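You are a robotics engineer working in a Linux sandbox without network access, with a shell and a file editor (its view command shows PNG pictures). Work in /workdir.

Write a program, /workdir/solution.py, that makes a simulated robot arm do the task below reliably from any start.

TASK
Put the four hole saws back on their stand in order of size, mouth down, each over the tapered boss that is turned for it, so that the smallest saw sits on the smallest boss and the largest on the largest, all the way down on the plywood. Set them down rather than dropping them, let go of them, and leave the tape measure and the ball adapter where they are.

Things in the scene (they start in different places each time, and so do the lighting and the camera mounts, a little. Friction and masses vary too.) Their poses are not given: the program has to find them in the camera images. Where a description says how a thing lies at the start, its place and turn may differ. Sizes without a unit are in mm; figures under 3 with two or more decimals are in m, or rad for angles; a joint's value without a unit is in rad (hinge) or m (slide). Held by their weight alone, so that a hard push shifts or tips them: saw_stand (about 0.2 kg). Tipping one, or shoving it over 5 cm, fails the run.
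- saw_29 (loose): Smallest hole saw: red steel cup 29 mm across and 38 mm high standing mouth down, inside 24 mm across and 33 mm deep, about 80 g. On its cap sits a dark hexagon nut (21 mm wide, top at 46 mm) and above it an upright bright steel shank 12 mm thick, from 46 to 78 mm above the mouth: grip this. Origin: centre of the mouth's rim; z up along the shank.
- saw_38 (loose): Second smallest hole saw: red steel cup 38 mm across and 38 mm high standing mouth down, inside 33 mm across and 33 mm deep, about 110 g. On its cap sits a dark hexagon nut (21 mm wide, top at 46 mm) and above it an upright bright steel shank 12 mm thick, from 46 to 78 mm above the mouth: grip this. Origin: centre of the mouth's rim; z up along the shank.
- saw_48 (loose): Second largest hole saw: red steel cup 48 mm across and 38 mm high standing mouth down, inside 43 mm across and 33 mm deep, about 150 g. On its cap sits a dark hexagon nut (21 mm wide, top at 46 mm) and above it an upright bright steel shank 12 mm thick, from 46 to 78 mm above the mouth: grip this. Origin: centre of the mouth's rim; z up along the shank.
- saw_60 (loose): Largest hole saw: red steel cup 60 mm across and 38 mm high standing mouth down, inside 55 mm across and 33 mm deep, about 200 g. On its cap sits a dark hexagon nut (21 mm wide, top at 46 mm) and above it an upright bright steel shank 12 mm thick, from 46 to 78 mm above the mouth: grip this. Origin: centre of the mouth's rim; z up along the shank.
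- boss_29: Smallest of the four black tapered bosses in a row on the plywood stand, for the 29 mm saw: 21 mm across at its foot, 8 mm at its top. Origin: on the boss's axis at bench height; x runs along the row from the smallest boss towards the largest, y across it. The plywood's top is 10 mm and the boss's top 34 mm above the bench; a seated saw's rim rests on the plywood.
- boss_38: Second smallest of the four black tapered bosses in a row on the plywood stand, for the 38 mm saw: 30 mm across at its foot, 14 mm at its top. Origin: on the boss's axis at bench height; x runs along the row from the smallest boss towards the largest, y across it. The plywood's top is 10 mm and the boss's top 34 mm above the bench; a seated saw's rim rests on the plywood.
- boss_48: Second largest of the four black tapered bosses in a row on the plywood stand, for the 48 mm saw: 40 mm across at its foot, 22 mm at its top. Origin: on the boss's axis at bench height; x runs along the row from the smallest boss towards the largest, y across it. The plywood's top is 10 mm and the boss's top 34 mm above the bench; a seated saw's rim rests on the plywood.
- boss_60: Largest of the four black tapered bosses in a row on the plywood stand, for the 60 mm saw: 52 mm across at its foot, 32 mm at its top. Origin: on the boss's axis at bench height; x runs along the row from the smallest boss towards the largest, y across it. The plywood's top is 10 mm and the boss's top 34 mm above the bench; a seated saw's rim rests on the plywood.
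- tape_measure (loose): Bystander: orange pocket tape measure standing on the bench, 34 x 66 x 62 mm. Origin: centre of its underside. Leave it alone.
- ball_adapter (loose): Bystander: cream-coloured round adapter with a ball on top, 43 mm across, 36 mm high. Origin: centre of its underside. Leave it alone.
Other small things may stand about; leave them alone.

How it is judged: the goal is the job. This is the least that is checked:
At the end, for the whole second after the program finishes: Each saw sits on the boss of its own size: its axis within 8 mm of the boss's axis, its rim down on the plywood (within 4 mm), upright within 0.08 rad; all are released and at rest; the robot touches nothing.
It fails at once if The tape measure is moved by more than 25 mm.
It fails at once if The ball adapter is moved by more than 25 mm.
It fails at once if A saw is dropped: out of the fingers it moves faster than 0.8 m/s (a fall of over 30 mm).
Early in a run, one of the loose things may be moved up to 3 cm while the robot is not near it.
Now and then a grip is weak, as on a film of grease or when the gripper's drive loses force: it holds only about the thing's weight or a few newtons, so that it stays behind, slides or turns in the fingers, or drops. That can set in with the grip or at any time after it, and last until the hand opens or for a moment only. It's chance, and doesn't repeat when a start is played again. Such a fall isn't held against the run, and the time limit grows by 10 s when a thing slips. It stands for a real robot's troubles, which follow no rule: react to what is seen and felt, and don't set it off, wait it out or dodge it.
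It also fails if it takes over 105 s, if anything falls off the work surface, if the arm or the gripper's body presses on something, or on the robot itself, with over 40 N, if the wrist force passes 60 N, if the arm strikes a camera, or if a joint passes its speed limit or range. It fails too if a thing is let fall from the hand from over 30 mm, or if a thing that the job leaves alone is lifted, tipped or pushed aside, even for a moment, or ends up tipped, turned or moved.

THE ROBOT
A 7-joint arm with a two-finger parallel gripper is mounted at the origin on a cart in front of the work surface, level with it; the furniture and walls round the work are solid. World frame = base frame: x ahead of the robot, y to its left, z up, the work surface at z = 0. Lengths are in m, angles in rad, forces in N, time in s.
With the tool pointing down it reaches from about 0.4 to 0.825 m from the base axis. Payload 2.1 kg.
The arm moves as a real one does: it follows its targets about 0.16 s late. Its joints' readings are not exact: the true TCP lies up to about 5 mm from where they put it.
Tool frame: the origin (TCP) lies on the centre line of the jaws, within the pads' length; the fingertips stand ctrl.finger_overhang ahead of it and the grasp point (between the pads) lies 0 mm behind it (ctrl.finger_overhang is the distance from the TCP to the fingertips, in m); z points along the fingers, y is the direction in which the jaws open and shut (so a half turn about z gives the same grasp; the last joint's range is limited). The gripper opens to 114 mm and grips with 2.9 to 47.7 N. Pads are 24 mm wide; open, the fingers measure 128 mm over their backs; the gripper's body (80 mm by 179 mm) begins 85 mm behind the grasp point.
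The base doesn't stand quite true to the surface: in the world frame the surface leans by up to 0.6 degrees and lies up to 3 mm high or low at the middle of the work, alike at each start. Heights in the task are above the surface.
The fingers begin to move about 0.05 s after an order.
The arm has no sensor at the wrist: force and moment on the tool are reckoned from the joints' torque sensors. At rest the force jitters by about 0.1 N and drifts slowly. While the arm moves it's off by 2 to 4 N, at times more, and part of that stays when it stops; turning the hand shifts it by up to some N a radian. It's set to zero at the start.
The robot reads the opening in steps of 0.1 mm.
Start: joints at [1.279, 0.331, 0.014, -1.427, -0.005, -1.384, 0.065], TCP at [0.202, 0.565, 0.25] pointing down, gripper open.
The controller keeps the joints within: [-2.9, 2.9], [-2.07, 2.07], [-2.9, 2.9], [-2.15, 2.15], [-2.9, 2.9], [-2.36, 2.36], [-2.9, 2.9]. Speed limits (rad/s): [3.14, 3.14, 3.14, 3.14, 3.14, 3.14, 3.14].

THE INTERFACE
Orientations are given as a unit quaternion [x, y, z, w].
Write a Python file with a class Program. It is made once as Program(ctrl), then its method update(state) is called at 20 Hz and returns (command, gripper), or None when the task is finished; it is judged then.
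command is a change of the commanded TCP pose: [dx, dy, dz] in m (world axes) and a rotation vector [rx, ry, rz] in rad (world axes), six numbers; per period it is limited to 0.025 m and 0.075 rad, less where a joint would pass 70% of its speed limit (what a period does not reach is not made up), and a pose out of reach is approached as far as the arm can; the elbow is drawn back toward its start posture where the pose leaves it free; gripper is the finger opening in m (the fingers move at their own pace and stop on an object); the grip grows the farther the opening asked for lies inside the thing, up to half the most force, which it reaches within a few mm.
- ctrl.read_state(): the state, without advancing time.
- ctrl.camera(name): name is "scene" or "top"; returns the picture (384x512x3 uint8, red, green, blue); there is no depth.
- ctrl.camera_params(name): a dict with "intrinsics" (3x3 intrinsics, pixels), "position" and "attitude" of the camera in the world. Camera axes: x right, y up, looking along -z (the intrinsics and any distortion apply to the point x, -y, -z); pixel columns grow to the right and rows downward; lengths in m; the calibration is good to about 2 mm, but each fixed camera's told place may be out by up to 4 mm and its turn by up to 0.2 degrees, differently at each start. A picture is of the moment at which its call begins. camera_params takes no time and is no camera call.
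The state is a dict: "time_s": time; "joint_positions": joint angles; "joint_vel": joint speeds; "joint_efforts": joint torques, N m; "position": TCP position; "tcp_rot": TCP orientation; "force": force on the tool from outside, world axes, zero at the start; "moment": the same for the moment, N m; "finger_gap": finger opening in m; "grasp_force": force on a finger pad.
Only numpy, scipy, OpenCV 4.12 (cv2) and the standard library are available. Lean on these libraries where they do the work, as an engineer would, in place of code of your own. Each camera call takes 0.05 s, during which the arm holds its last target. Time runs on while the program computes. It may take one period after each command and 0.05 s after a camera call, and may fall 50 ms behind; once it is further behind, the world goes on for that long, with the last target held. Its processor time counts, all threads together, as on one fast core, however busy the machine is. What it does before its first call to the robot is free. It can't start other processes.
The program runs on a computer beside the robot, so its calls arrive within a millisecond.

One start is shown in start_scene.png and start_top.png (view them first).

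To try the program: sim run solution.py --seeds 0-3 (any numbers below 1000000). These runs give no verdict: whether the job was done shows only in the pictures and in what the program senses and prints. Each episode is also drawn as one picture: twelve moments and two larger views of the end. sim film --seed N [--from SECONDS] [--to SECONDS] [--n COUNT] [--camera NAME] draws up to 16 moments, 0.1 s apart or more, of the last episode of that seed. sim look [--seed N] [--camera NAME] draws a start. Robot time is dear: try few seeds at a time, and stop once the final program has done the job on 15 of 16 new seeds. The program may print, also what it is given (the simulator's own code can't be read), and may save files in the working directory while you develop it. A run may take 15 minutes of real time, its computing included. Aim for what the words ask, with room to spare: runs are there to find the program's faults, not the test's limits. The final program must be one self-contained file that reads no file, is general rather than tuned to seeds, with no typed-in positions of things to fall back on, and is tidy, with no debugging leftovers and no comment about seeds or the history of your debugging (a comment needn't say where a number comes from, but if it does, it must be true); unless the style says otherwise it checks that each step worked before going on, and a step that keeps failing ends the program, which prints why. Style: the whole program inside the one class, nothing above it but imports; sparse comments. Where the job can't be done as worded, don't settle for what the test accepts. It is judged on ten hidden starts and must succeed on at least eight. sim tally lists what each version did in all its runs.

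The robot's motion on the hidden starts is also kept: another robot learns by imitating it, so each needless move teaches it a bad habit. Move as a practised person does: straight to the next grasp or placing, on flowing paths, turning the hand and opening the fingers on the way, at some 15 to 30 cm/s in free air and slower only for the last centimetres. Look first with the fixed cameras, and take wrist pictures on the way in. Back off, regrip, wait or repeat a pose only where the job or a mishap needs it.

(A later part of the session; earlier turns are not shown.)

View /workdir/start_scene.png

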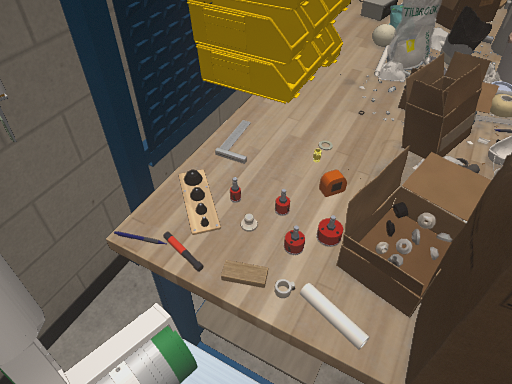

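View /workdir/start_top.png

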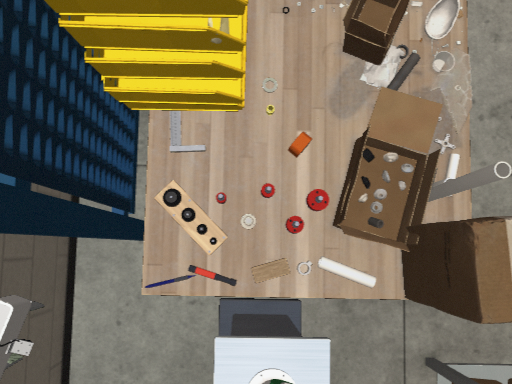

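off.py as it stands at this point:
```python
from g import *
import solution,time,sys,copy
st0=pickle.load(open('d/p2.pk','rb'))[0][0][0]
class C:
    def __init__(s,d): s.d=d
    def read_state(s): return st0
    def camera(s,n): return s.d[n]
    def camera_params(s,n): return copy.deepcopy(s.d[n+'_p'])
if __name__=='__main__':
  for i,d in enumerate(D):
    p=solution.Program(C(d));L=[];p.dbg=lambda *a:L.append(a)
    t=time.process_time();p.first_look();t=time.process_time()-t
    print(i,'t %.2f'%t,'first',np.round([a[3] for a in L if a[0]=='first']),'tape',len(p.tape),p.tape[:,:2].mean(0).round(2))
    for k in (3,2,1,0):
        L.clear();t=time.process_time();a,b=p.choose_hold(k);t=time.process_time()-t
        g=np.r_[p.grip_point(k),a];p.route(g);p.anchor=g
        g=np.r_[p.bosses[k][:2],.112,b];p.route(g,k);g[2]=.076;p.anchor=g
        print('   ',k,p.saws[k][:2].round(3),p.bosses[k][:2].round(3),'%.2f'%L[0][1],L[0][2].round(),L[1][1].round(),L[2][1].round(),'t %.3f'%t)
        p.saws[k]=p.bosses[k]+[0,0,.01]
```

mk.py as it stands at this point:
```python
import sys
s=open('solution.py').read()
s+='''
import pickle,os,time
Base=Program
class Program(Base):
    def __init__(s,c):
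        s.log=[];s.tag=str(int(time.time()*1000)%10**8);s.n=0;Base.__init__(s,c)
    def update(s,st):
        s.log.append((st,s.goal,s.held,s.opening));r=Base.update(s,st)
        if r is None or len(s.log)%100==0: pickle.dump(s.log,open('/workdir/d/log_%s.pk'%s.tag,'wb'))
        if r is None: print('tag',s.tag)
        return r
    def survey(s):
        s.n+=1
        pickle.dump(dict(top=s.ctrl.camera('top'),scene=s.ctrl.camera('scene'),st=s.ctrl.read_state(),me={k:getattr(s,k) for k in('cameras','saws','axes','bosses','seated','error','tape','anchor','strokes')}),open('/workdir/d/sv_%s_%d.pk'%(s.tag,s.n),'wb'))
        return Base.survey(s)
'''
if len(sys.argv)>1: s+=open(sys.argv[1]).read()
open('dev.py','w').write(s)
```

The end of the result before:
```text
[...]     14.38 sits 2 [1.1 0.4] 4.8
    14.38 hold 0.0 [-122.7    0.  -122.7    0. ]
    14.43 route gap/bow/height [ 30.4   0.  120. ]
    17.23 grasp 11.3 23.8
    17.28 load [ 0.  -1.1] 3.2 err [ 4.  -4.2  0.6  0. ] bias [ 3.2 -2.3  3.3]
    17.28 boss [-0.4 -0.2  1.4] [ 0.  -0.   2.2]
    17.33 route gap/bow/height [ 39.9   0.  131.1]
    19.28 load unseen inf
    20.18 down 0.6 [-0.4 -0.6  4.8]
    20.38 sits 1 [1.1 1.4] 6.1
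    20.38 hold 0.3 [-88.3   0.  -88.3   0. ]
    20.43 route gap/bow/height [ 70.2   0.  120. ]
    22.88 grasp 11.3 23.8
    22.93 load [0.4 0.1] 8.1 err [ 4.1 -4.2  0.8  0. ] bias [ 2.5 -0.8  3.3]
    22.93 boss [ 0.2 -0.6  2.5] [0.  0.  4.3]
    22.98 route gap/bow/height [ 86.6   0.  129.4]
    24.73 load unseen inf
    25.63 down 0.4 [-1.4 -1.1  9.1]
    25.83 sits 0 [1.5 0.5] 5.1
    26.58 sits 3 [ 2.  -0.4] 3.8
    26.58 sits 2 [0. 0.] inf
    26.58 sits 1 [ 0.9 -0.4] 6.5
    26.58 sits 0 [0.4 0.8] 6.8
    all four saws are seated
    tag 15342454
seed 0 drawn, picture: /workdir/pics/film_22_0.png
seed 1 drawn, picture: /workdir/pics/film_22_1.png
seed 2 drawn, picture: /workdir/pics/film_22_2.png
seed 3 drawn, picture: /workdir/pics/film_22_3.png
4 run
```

```bash
cd /workdir; cat > lg.py <<'E'
import pickle,sys,numpy as np
np.set_printoptions(precision=1,suppress=True,linewidth=200)
L=pickle.load(open('d/log_%s.pk'%sys.argv[1],'rb'))
for a,b in zip(sys.argv[2::2],sys.argv[3::2]):
  for st,g,h,o in L:
    if float(a)<=st['time_s']<=float(b): print('%.2f'%st['time_s'],st['position']*1e3,g[:3]*1e3,st['force'],'gap %.1f gf %.1f'%(st['finger_gap']*1e3,st['grasp_force']),h,'jv %.2f'%abs(st['joint_vel']).max())
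  print()
E
python3 lg.py 15342657 22.1 23.6 24.6 25.3 26.9 27.6; python3 lg.py 15342459 17.9 19.8
cat > pl.py <<'E'
import pickle,sys,numpy as np,cv2
rows=[]
for tag in sys.argv[1:]:
    L=pickle.load(open('d/log_%s.pk'%tag,'rb'));t=np.array([l[0]['time_s'] for l in L]);P=np.array([l[0]['position'] for l in L]);F=np.array([l[0]['force'] for l in L])
    v=np.linalg.norm(np.diff(P,axis=0),axis=1)/np.diff(t);jv=np.array([abs(l[0]['joint_vel']).max() for l in L])
    im=np.full((420,1800,3),255,np.uint8);X=t*1800/max(30,t[-1])
    for y in (0,100,200,300):cv2.line(im,(0,400-y),(1800,400-y),(220,220,220))
    for s in range(0,int(t[-1])+1,2):cv2.putText(im,str(s),(int(s*1800/max(30,t[-1])),415),0,.4,(0,0,0))
    for y,c in((np.r_[0,v]*1000,(255,0,0)),(P[:,2]*1000,(0,160,0)),(np.linalg.norm(F,axis=1)*10,(0,0,255)),(jv*100,(180,180,0))):cv2.polylines(im,[np.c_[X,400-y].astype(np.int32)],False,c,1,cv2.LINE_AA)
    rows.append(im)
cv2.imwrite('z.png',np.vstack(rows))
E
python3 pl.py 15342459 15342657 15342454
```

View /workdir/z.png

View /workdir/pics/film_22_0.png

```text
22.11 [521.8  34.7  68.9] [523.5  32.3  66. ] [ 0.5 -0.1  0.7] gap 40.0 gf 0.0 None jv 0.10
22.16 [522.1  33.4  66.7] [523.5  32.3  66. ] [-1.3  0.1  1. ] gap 40.0 gf 0.0 None jv 0.06
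22.21 [522.4  32.   65.4] [523.5  32.3  66. ] [-0.2  1.1  1. ] gap 40.0 gf 0.0 None jv 0.05
22.26 [522.6  30.7  64.7] [523.5  32.3  66. ] [ 0.4 -0.1  0.7] gap 37.0 gf 0.0 None jv 0.05
22.31 [522.7  29.5  64.2] [523.5  32.3  66. ] [-0.  0. -0.] gap 31.6 gf 0.0 None jv 0.06
22.36 [522.9  29.2  64.1] [523.5  32.3  66. ] [-0.1 -0.5 -0. ] gap 25.4 gf 0.0 None jv 0.03
22.41 [523.   28.9  64.1] [523.5  32.3  66. ] [ 0.3 -2.   0. ] gap 18.8 gf 0.0 None jv 0.02
22.46 [522.9  29.6  64.1] [523.5  32.3  66. ] [-0.5 -2.4  0.1] gap 12.1 gf 0.7 None jv 0.05
22.51 [523.1  30.2  64.1] [523.5  32.3  66. ] [-0.8 -2.6  0.6] gap 11.3 gf 23.8 None jv 0.02
22.66 [523.   31.   64.1] [542.5 301.6 110.1] [-0.5 -3.1 -0.2] gap 11.3 gf 23.9 0 jv 0.02
22.71 [522.8  31.5  64.1] [542.5 301.6 110.1] [ 0.2 -2.7  0.1] gap 11.8 gf 4.2 0 jv 0.02
22.76 [522.2  32.   64.4] [542.5 301.6 110.1] [ 0.  -3.  -0.5] gap 11.9 gf 1.7 0 jv 0.08
22.81 [521.   32.5  66.3] [542.5 301.6 110.1] [-0.3 -0.6 -0.7] gap 11.9 gf 1.5 0 jv 0.15
22.86 [521.1  33.   70.4] [542.5 301.6 110.1] [ 0.4 -0.6 -1.9] gap 11.9 gf 1.5 0 jv 0.21
22.91 [521.9  33.5  76.7] [542.5 301.6 110.1] [ 0.2 -0.8 -0.6] gap 11.8 gf 1.5 0 jv 0.29
22.96 [522.7  34.1  84.8] [542.5 301.6 110.1] [-1.1  0.3 -1.2] gap 11.5 gf 1.4 0 jv 0.35
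23.01 [523.6  34.6  94. ] [542.5 301.6 110.1] [ 0.1  0.3 -0.6] gap 4.9 gf 0.0 0 jv 0.40
23.06 [524.2  35.  104.2] [523.5  32.3 127.5] [-0.5 -0.5 -0. ] gap 1.7 gf 0.0 None jv 0.42
23.11 [525.   35.3 113.7] [523.5  32.3 127.5] [-0.4 -1.7 -0.4] gap 4.6 gf 0.0 None jv 0.29
23.16 [525.4  36.  120.1] [523.5  32.3 127.5] [ 0.3 -1.3  0.8] gap 10.0 gf 0.0 None jv 0.20
23.21 [525.2  37.1 123.7] [523.5  32.3 127.5] [0.6 0.2 0.3] gap 16.3 gf 0.0 None jv 0.12
23.26 [524.6  36.6 125.3] [523.5  32.3 127.5] [-0.4  0.5  0.1] gap 22.9 gf 0.0 None jv 0.07
23.31 [524.1  35.2 126. ] [523.5  32.3 127.5] [-0.9 -0.1 -0.2] gap 29.6 gf 0.0 None jv 0.04
23.36 [523.6  33.8 126.4] [523.5  32.3 127.5] [-0.5  0.9 -0.6] gap 35.8 gf 0.0 None jv 0.04
23.51 [523.4  29.6 127.5] [522.   34.4  66. ] [-1.  -1.6  0.7] gap 39.8 gf 0.0 None jv 0.06
23.56 [523.4  28.4 127.4] [522.   34.4  66. ] [-0.3 -0.8  0.7] gap 40.0 gf 0.0 None jv 0.03

24.61 [522.   32.   66.3] [522.   34.4  66. ] [ 0.7 -1.5  0.9] gap 18.8 gf 0.0 None jv 0.02
24.66 [521.9  32.1  66.1] [522.   34.4  66. ] [ 0.7 -1.7  1.3] gap 12.1 gf 0.7 None jv 0.01
24.71 [522.   32.2  66.1] [522.   34.4  66. ] [ 0.4 -1.9  2.1] gap 11.3 gf 23.8 None jv 0.04
24.86 [522.1  32.2  66.1] [542.3 301.4 112.1] [-0.  -2.   2.8] gap 11.3 gf 23.9 0 jv 0.03
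24.91 [522.1  32.4  66. ] [542.3 301.4 112.1] [ 0.9 -2.1  1.5] gap 11.7 gf 4.9 0 jv 0.01
24.96 [521.9  32.6  66. ] [542.3 301.4 112.1] [ 1.4 -2.3  1.3] gap 11.8 gf 3.5 0 jv 0.04
25.01 [521.1  32.6  66.6] [542.3 301.4 112.1] [ 0.5 -1.6 -1.5] gap 11.8 gf 3.3 0 jv 0.12
25.06 [519.2  33.2  69.4] [542.3 301.4 112.1] [ 0.4 -0.8 -2.9] gap 11.8 gf 3.3 0 jv 0.31
25.11 [517.7  34.6  74.9] [542.3 301.4 112.1] [-0.5 -0.6 -1.3] gap 11.7 gf 3.3 0 jv 0.27
25.16 [518.7  35.6  82.9] [542.3 301.4 112.1] [ 0.2 -0.4 -3.1] gap 11.5 gf 3.3 0 jv 0.34
25.21 [519.8  36.6  92.3] [542.3 301.4 112.1] [ 0.1 -0.4 -1.6] gap 5.5 gf 0.0 0 jv 0.40
25.26 [520.8  37.4 102.5] [522.   34.4 127.7] [ 0.4 -0.3 -2.6] gap 1.9 gf 0.0 None jv 0.43

26.91 [519.2  36.3  66.2] [519.1  36.7  66. ] [-1.  -2.7  1. ] gap 12.1 gf 0.1 None jv 0.01
26.96 [519.2  36.3  66.2] [519.1  36.7  66. ] [-1.1 -2.2  1.9] gap 11.3 gf 23.8 None jv 0.02
27.11 [519.2  36.3  66.2] [542.8 302.9 112.2] [-1.4 -2.4  2.2] gap 11.3 gf 23.8 0 jv 0.00
27.16 [519.2  36.3  66.2] [542.8 302.9 112.2] [-1.2 -2.4  2.2] gap 11.3 gf 23.8 0 jv 0.00
27.21 [519.1  36.3  66.2] [542.8 302.9 112.2] [-0.6 -2.2  2.2] gap 11.3 gf 23.8 0 jv 0.02
27.26 [518.7  36.1  66.7] [542.8 302.9 112.2] [-0.7 -2.2 -0.4] gap 11.3 gf 23.8 0 jv 0.11
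27.31 [516.4  35.7  69.2] [542.8 302.9 112.2] [-0.4 -0.5 -1.5] gap 11.3 gf 23.8 0 jv 0.37
27.36 [514.2  35.   74.4] [542.8 302.9 112.2] [-1.9 -1.  -4.1] gap 11.3 gf 23.8 0 jv 0.22
27.41 [515.6  35.1  82.5] [542.8 302.9 112.2] [ 0.1 -3.5  0. ] gap 11.3 gf 23.8 0 jv 0.35
27.46 [516.7  34.9  91.9] [542.8 302.9 112.2] [-0.1 -1.8 -2.1] gap 11.3 gf 23.8 0 jv 0.41
27.51 [517.7  35.  102. ] [542.8 302.9 112.2] [-1.1  0.3 -0.2] gap 11.3 gf 23.8 0 jv 0.44
27.56 [518.5  35.3 112.7] [542.8 302.9 112.2] [ 0.1 -1.7 -2.4] gap 11.3 gf 23.8 0 jv 0.46

17.93 [554.7 240.5 170.4] [548.  276.2 110.1] [ 2.  -0.7  0.3] gap 11.3 gf 23.8 1 jv 0.37
17.98 [553.1 249.6 170.4] [548.  276.2 110.1] [ 1.4 -1.1  0.3] gap 11.3 gf 23.8 1 jv 0.32
18.03 [551.7 257.4 170.2] [548.  276.2 110.1] [ 2.3 -0.3  0.6] gap 11.3 gf 23.8 1 jv 0.27
18.08 [550.7 263.9 169.5] [548.  276.2 110.1] [ 1.4  0.4 -0.1] gap 11.3 gf 23.8 1 jv 0.22
18.13 [550.2 268.8 167.8] [548.  276.2 110.1] [ 2.1  0.4 -1.4] gap 11.3 gf 23.8 1 jv 0.17
18.18 [549.9 272.4 165.2] [548.  276.2 110.1] [ 0.  -0.4 -2.2] gap 11.3 gf 23.8 1 jv 0.11
18.23 [551.  275.3 162.5] [548.  276.2 110.1] [-0.1 -1.6 -0.2] gap 11.3 gf 23.8 1 jv 0.21
18.28 [551.8 277.2 158.6] [548.  276.2 110.1] [ 3.2 -0.8 -0.7] gap 11.3 gf 23.8 1 jv 0.19
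18.33 [551.3 278.1 152.9] [548.  276.2 110.1] [ 1.9 -1.5 -1. ] gap 11.3 gf 23.8 1 jv 0.23
18.38 [550.6 278.1 146.4] [548.  276.2 110.1] [2.  0.2 0.8] gap 11.3 gf 23.8 1 jv 0.25
18.43 [549.8 277.5 139.8] [548.  276.2 110.1] [ 1.3 -1.   1.4] gap 11.3 gf 23.8 1 jv 0.26
18.48 [549.2 276.8 133.3] [548.  276.2 110.1] [ 2.2 -0.3 -0.4] gap 11.3 gf 23.8 1 jv 0.25
18.53 [548.6 276.1 127.1] [548.  276.2 110.1] [ 1.8 -0.1  0.9] gap 11.3 gf 23.8 1 jv 0.23
18.58 [548.3 275.6 121.7] [548.  276.2 110.1] [ 1.8 -0.5 -0.9] gap 11.3 gf 23.8 1 jv 0.20
18.68 [547.6 275.2 113.7] [547.2 275.   64.1] [-0.1  0.7 -0.7] gap 11.3 gf 23.8 1 jv 0.11
18.73 [547.7 275.3 111.4] [547.2 275.   64.1] [-0.2 -0.  -1.9] gap 11.3 gf 23.8 1 jv 0.11
18.78 [547.7 275.4 109.2] [547.2 275.   64.1] [ 1.5  0.6 -0.6] gap 11.3 gf 23.8 1 jv 0.10
18.83 [547.6 275.3 106.7] [547.2 275.   64.1] [ 1.1 -0.  -0.7] gap 11.3 gf 23.8 1 jv 0.11
18.88 [547.5 275.2 104. ] [547.2 275.   64.1] [ 2.9 -1.7 -0.7] gap 11.3 gf 23.8 1 jv 0.13
18.93 [547.4 275.1 100.8] [547.2 275.   64.1] [ 2.4 -1.  -0.5] gap 11.3 gf 23.8 1 jv 0.14
18.98 [547.2 275.1  97.2] [547.2 275.   64.1] [ 0.9 -0.8 -1.2] gap 11.3 gf 23.8 1 jv 0.15
19.03 [547.1 275.   93.3] [547.2 275.   64.1] [ 2.2 -0.5 -0.3] gap 11.3 gf 23.8 1 jv 0.15
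19.08 [546.9 275.   89.5] [547.2 275.   64.1] [ 1.9 -0.4 -0.2] gap 11.3 gf 23.8 1 jv 0.15
19.13 [546.8 275.   85.9] [547.2 275.   64.1] [ 1.8  0.4 -1.2] gap 11.3 gf 23.8 1 jv 0.14
19.18 [546.8 275.   82.5] [547.2 275.   64.1] [-0.2  0.7 -1.6] gap 11.3 gf 23.8 1 jv 0.12
19.23 [546.7 274.9  79.7] [547.2 275.   64.1] [ 1.1  0.8 -0.4] gap 11.3 gf 23.8 1 jv 0.08
19.28 [546.6 274.7  77.4] [547.2 275.   64.1] [ 1.  -0.1 -1.4] gap 11.3 gf 23.8 1 jv 0.07
19.33 [546.6 274.5  75.7] [547.2 275.   64.1] [-0.6 -1.2 -1.1] gap 11.3 gf 23.8 1 jv 0.06
19.38 [546.9 274.3  74.8] [547.2 275.   64.1] [-2.  -1.8  3.1] gap 11.3 gf 23.8 1 jv 0.05
19.43 [547.2 274.4  74.7] [547.2 275.   64.1] [-3.3 -2.1  9.1] gap 11.3 gf 23.8 1 jv 0.03
19.48 [547.5 274.7  74.7] [547.2 274.4  74.7] [-4.  -2.9 13.6] gap 11.3 gf 23.8 None jv 0.02
19.58 [548.3 275.6  73. ] [547.2 274.4  74.7] [2.7 0.9 0.9] gap 19.7 gf 0.0 None jv 0.20
19.63 [547.8 275.4  72.7] [547.2 274.4  74.7] [2.5 1.6 0.7] gap 26.0 gf 0.0 None jv 0.03
19.73 [547.  274.8  72.3] [688.3  44.2  66. ] [1.8 1.  1.4] gap 37.3 gf 0.0 None jv 0.02
19.78 [546.8 274.6  72.2] [688.3  44.2  66. ] [1.9 0.8 1.1] gap 39.1 gf 0.0 None jv 0.01
```

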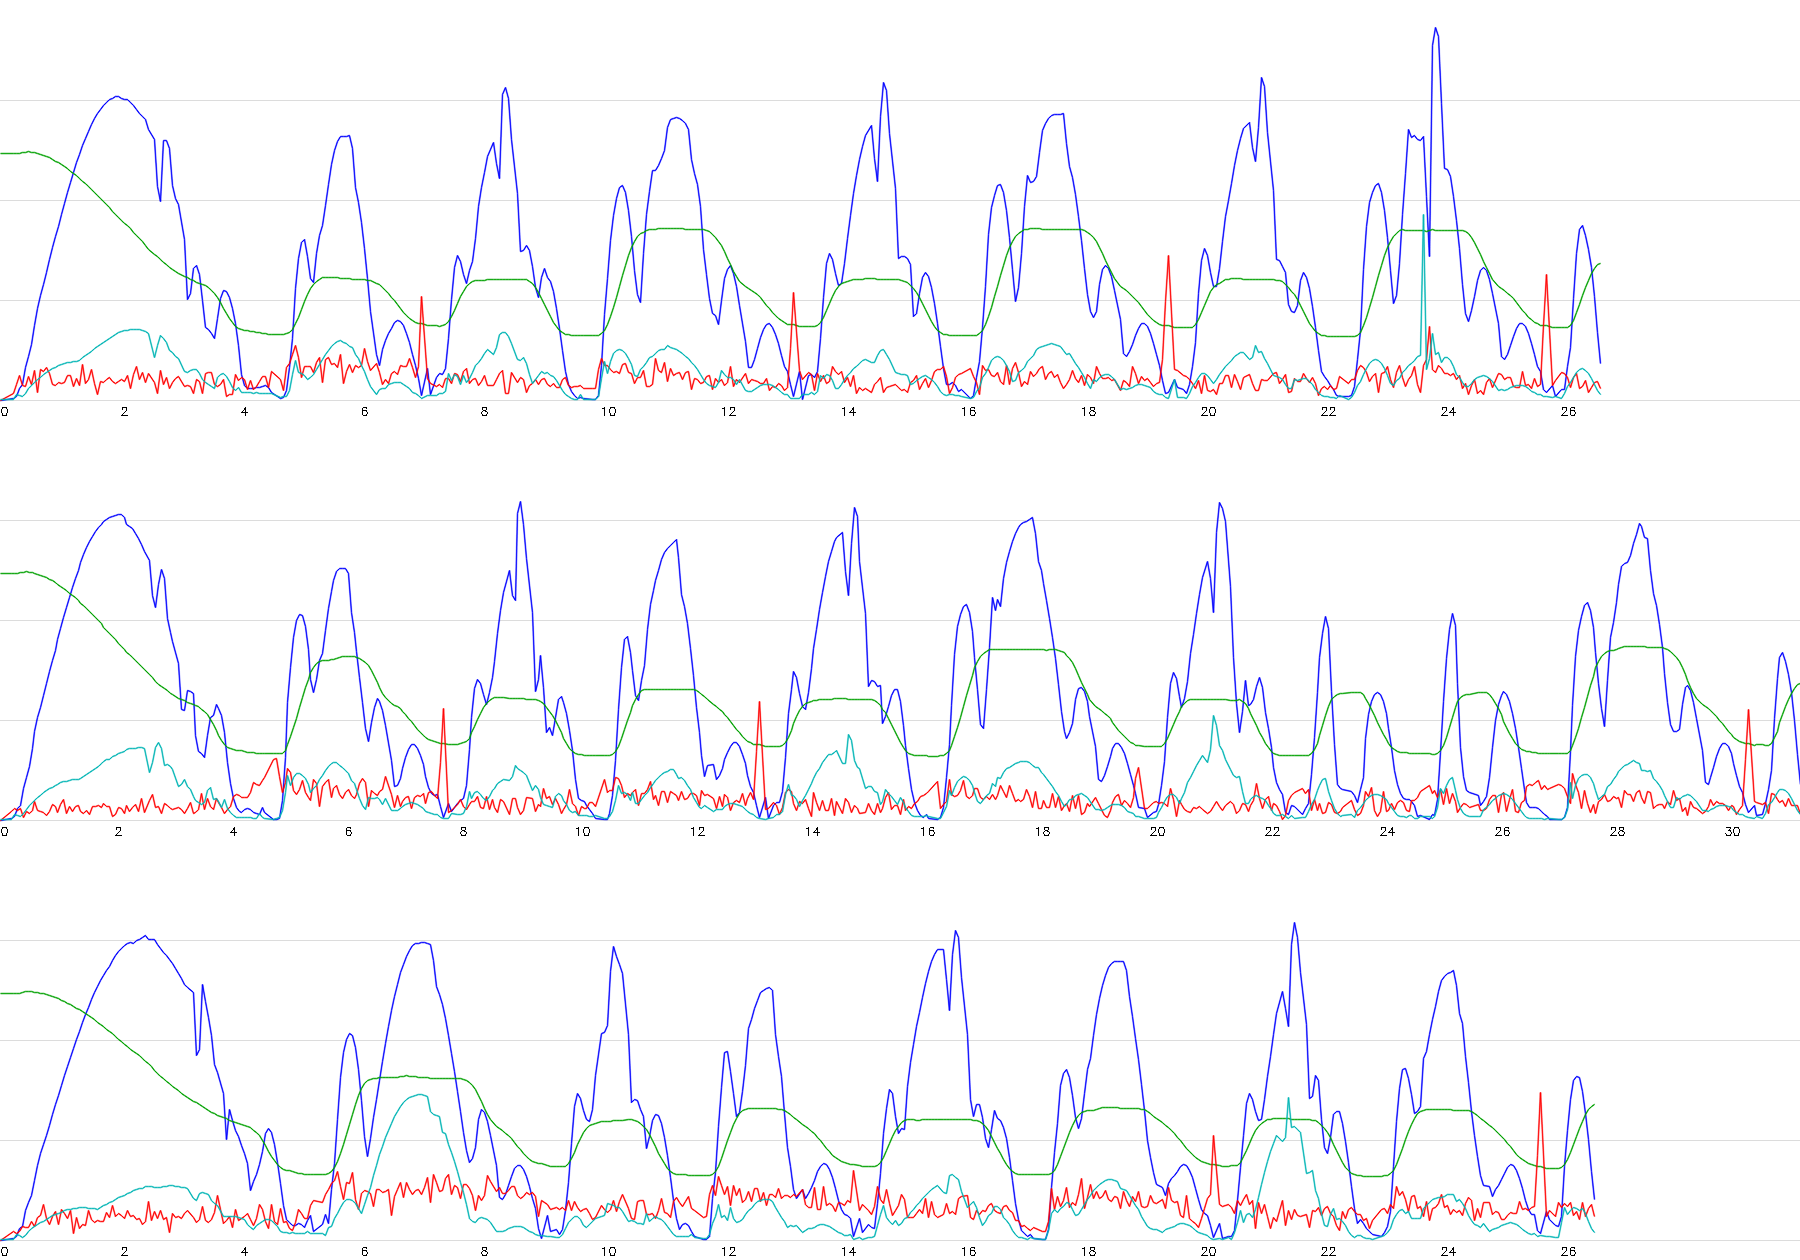

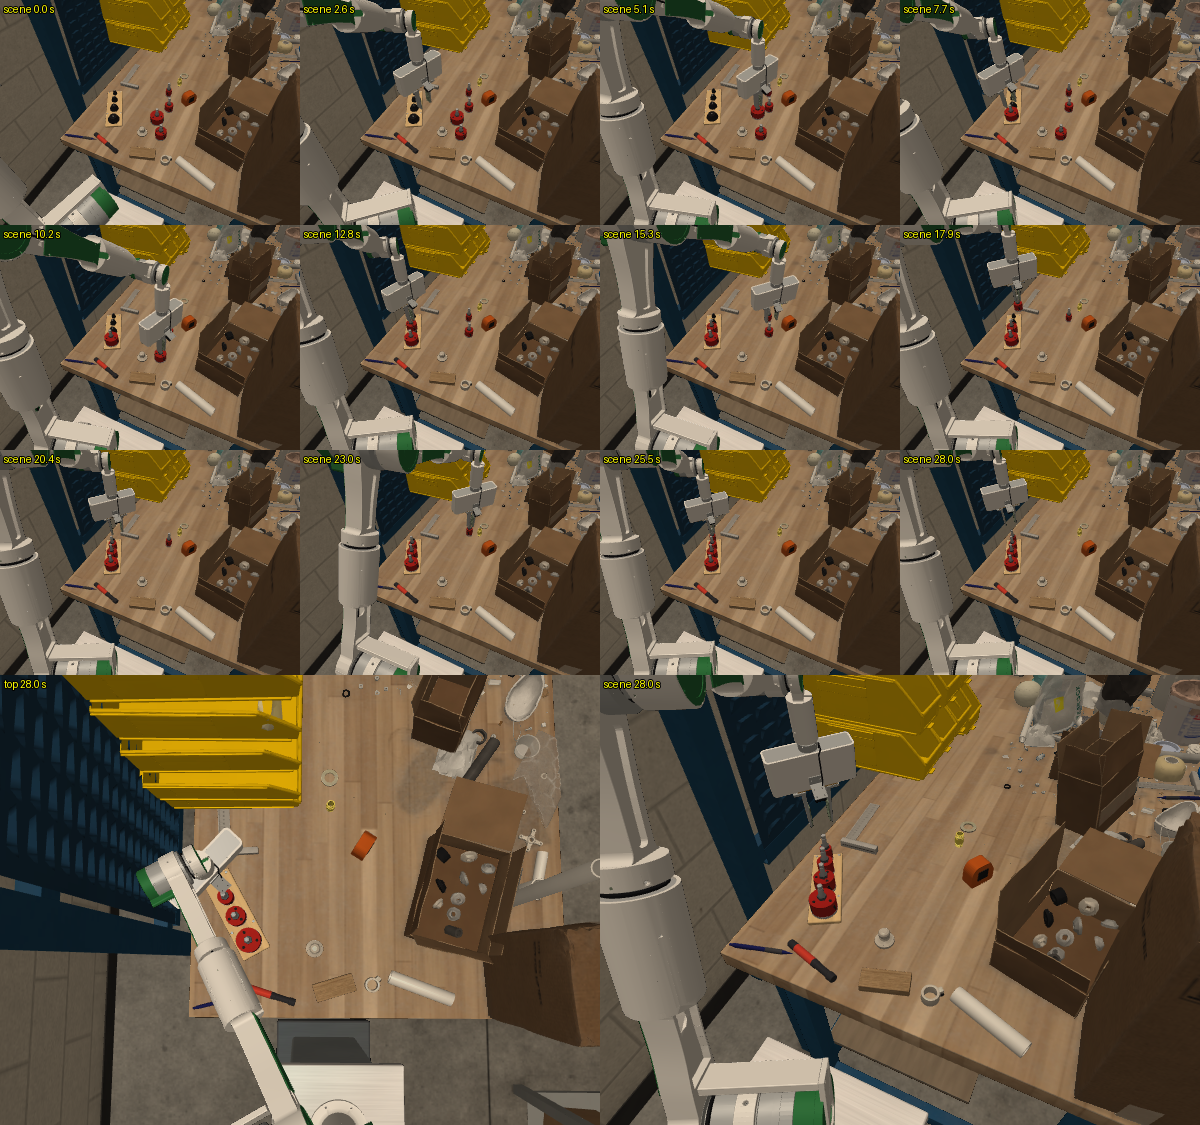

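```bash
cd /workdir; python3 - <<'E'
from off import *
np.set_printoptions(precision=2,suppress=True,linewidth=200)
L=pickle.load(open('d/log_15342459.pk','rb'));p=solution.Program(C(D[0]))
for st,g,h,o in L:
    if 23.2<st['time_s']<24.1:
        M=R.from_quat(st['tcp_rot']).as_matrix()@p.DOWNWARD.T;e=R.from_matrix(M).as_euler('ZXY');pose=np.r_[st['position'],e[:2]][None]
        c,r=p.arm_spheres(pose);corner=np.array([.725,.095,.195]);dd=np.linalg.norm(np.maximum(corner-c[0],0),axis=1)-r
        print('%.2f'%st['time_s'],st['position']*1e3,e,st['force'],st['joint_vel'],p.clearance(pose)*1e3,dd.argmin(),dd.min()*1e3)
E
sim film --seed 0 --from 23.3 --to 24.0 --n 6 --camera top
```

```text
23.23 [686.23  45.86 163.31] [-0.75  0.12 -0.01] [ 1.27 -0.11 -0.03] [ 0.11 -0.11 -0.03 -0.01 -0.   -0.1   0.15] [31.3] 19 31.295193607755046
23.28 [685.04  49.64 166.68] [-0.75  0.12 -0.01] [ 0.73 -1.69 -2.05] [ 0.16 -0.1   0.   -0.01 -0.03  0.03  0.19] [32.89] 19 32.885385372020366
23.33 [683.92  55.87 169.26] [-0.75  0.12 -0.01] [ 2.8  -2.04 -0.29] [ 0.2  -0.11  0.03 -0.1  -0.02 -0.02  0.22] [35.06] 19 35.06256181711113
23.38 [680.59  64.47 170.02] [-0.75  0.12 -0.01] [ 0.63 -1.85 -1.07] [ 0.24 -0.11  0.07 -0.16 -0.03  0.05  0.27] [39.22] 19 39.22491671114085
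23.43 [677.17  75.26 169.95] [-0.75  0.12 -0.01] [ 0.89 -0.99  0.21] [ 0.28 -0.12  0.1  -0.18 -0.04  0.07  0.3 ] [35.08] 6 35.07834234845579
23.48 [673.11  88.15 169.67] [-0.74  0.12 -0.  ] [ 1.88  0.81 -0.2 ] [ 0.35 -0.12  0.06 -0.19 -0.02  0.09  0.34] [27.13] 6 27.133496204555307
23.53 [668.63 100.48 169.52] [-0.74  0.12 -0.  ] [ 2.05 -0.61 -1.18] [ 0.37 -0.12  0.04 -0.19 -0.03  0.08  0.36] [22.23] 6 22.232165034627734
23.58 [664.1  112.88 169.53] [-0.74  0.12 -0.  ] [ 2.15 -2.46 -0.69] [ 0.37 -0.13  0.05 -0.19 -0.05  0.09  0.4 ] [16.15] 8 16.150083334659328
23.63 [659.4  125.01 169.57] [-0.74  0.12 -0.  ] [ 0.93 -1.11  0.47] [ 0.37 -0.12  0.03 -0.18 -0.07  0.09  0.43] [8.89] 8 8.887333195084025
23.68 [654.58 137.04 169.63] [-0.74  0.12 -0.  ] [-0.56  0.31  0.32] [ 0.38 -0.12  0.04 -0.17 -0.06  0.08  0.45] [5.76] 8 5.762160974021127
23.73 [649.62 149.25 169.67] [-0.75  0.12 -0.  ] [ 1.79 -2.33 -1.77] [ 0.39 -0.11  0.03 -0.16 -0.09  0.05  1.86] [8.26] 8 8.255018347856076
23.78 [642.69 156.69 168.91] [-0.76  0.12 -0.  ] [-2.51 -1.83 -2.67] [ 0.3  -0.1  -0.08 -0.2  -0.13  0.13 -0.08] [15.16] 8 15.159310389733973
23.83 [641.97 163.79 169.56] [-0.75  0.12 -0.02] [ 4.74 -5.25 -2.02] [ 0.41 -0.09  0.02 -0.1  -0.13  0.16  0.19] [15.5] 8 15.501650504862877
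23.88 [636.3  180.57 170.14] [-0.75  0.12 -0.01] [ 2.61 -0.89 -1.21] [ 0.42 -0.08  0.1  -0.1   0.21 -0.04  0.67] [21.79] 8 21.79492367792537
23.93 [629.8  198.02 169.88] [-0.74  0.12 -0.  ] [ 2.47  0.25 -1.17] [ 0.46 -0.05  0.14 -0.08  0.04  0.11  0.17] [27.76] 8 27.757252305416284
23.98 [623.61 215.12 169.8 ] [-0.74  0.12 -0.  ] [ 3.2  -0.82 -0.89] [ 0.43 -0.06  0.11 -0.07  0.07  0.02  0.47] [34.08] 8 34.079213687678994
24.03 [618.19 228.9  169.73] [-0.74  0.12 -0.  ] [ 3.04 -0.06 -0.72] [ 0.38 -0.04  0.05 -0.06 -0.12  0.05  0.37] [39.39] 8 39.39346605039532
24.08 [613.74 239.59 169.7 ] [-0.74  0.12 -0.  ] [ 1.45 -1.61 -1.44] [ 0.35 -0.03  0.03 -0.04 -0.09  0.03  0.42] [43.71] 8 43.710579195960804
picture: /workdir/pics/part_1_0.png
```

View /workdir/pics/part_1_0.png

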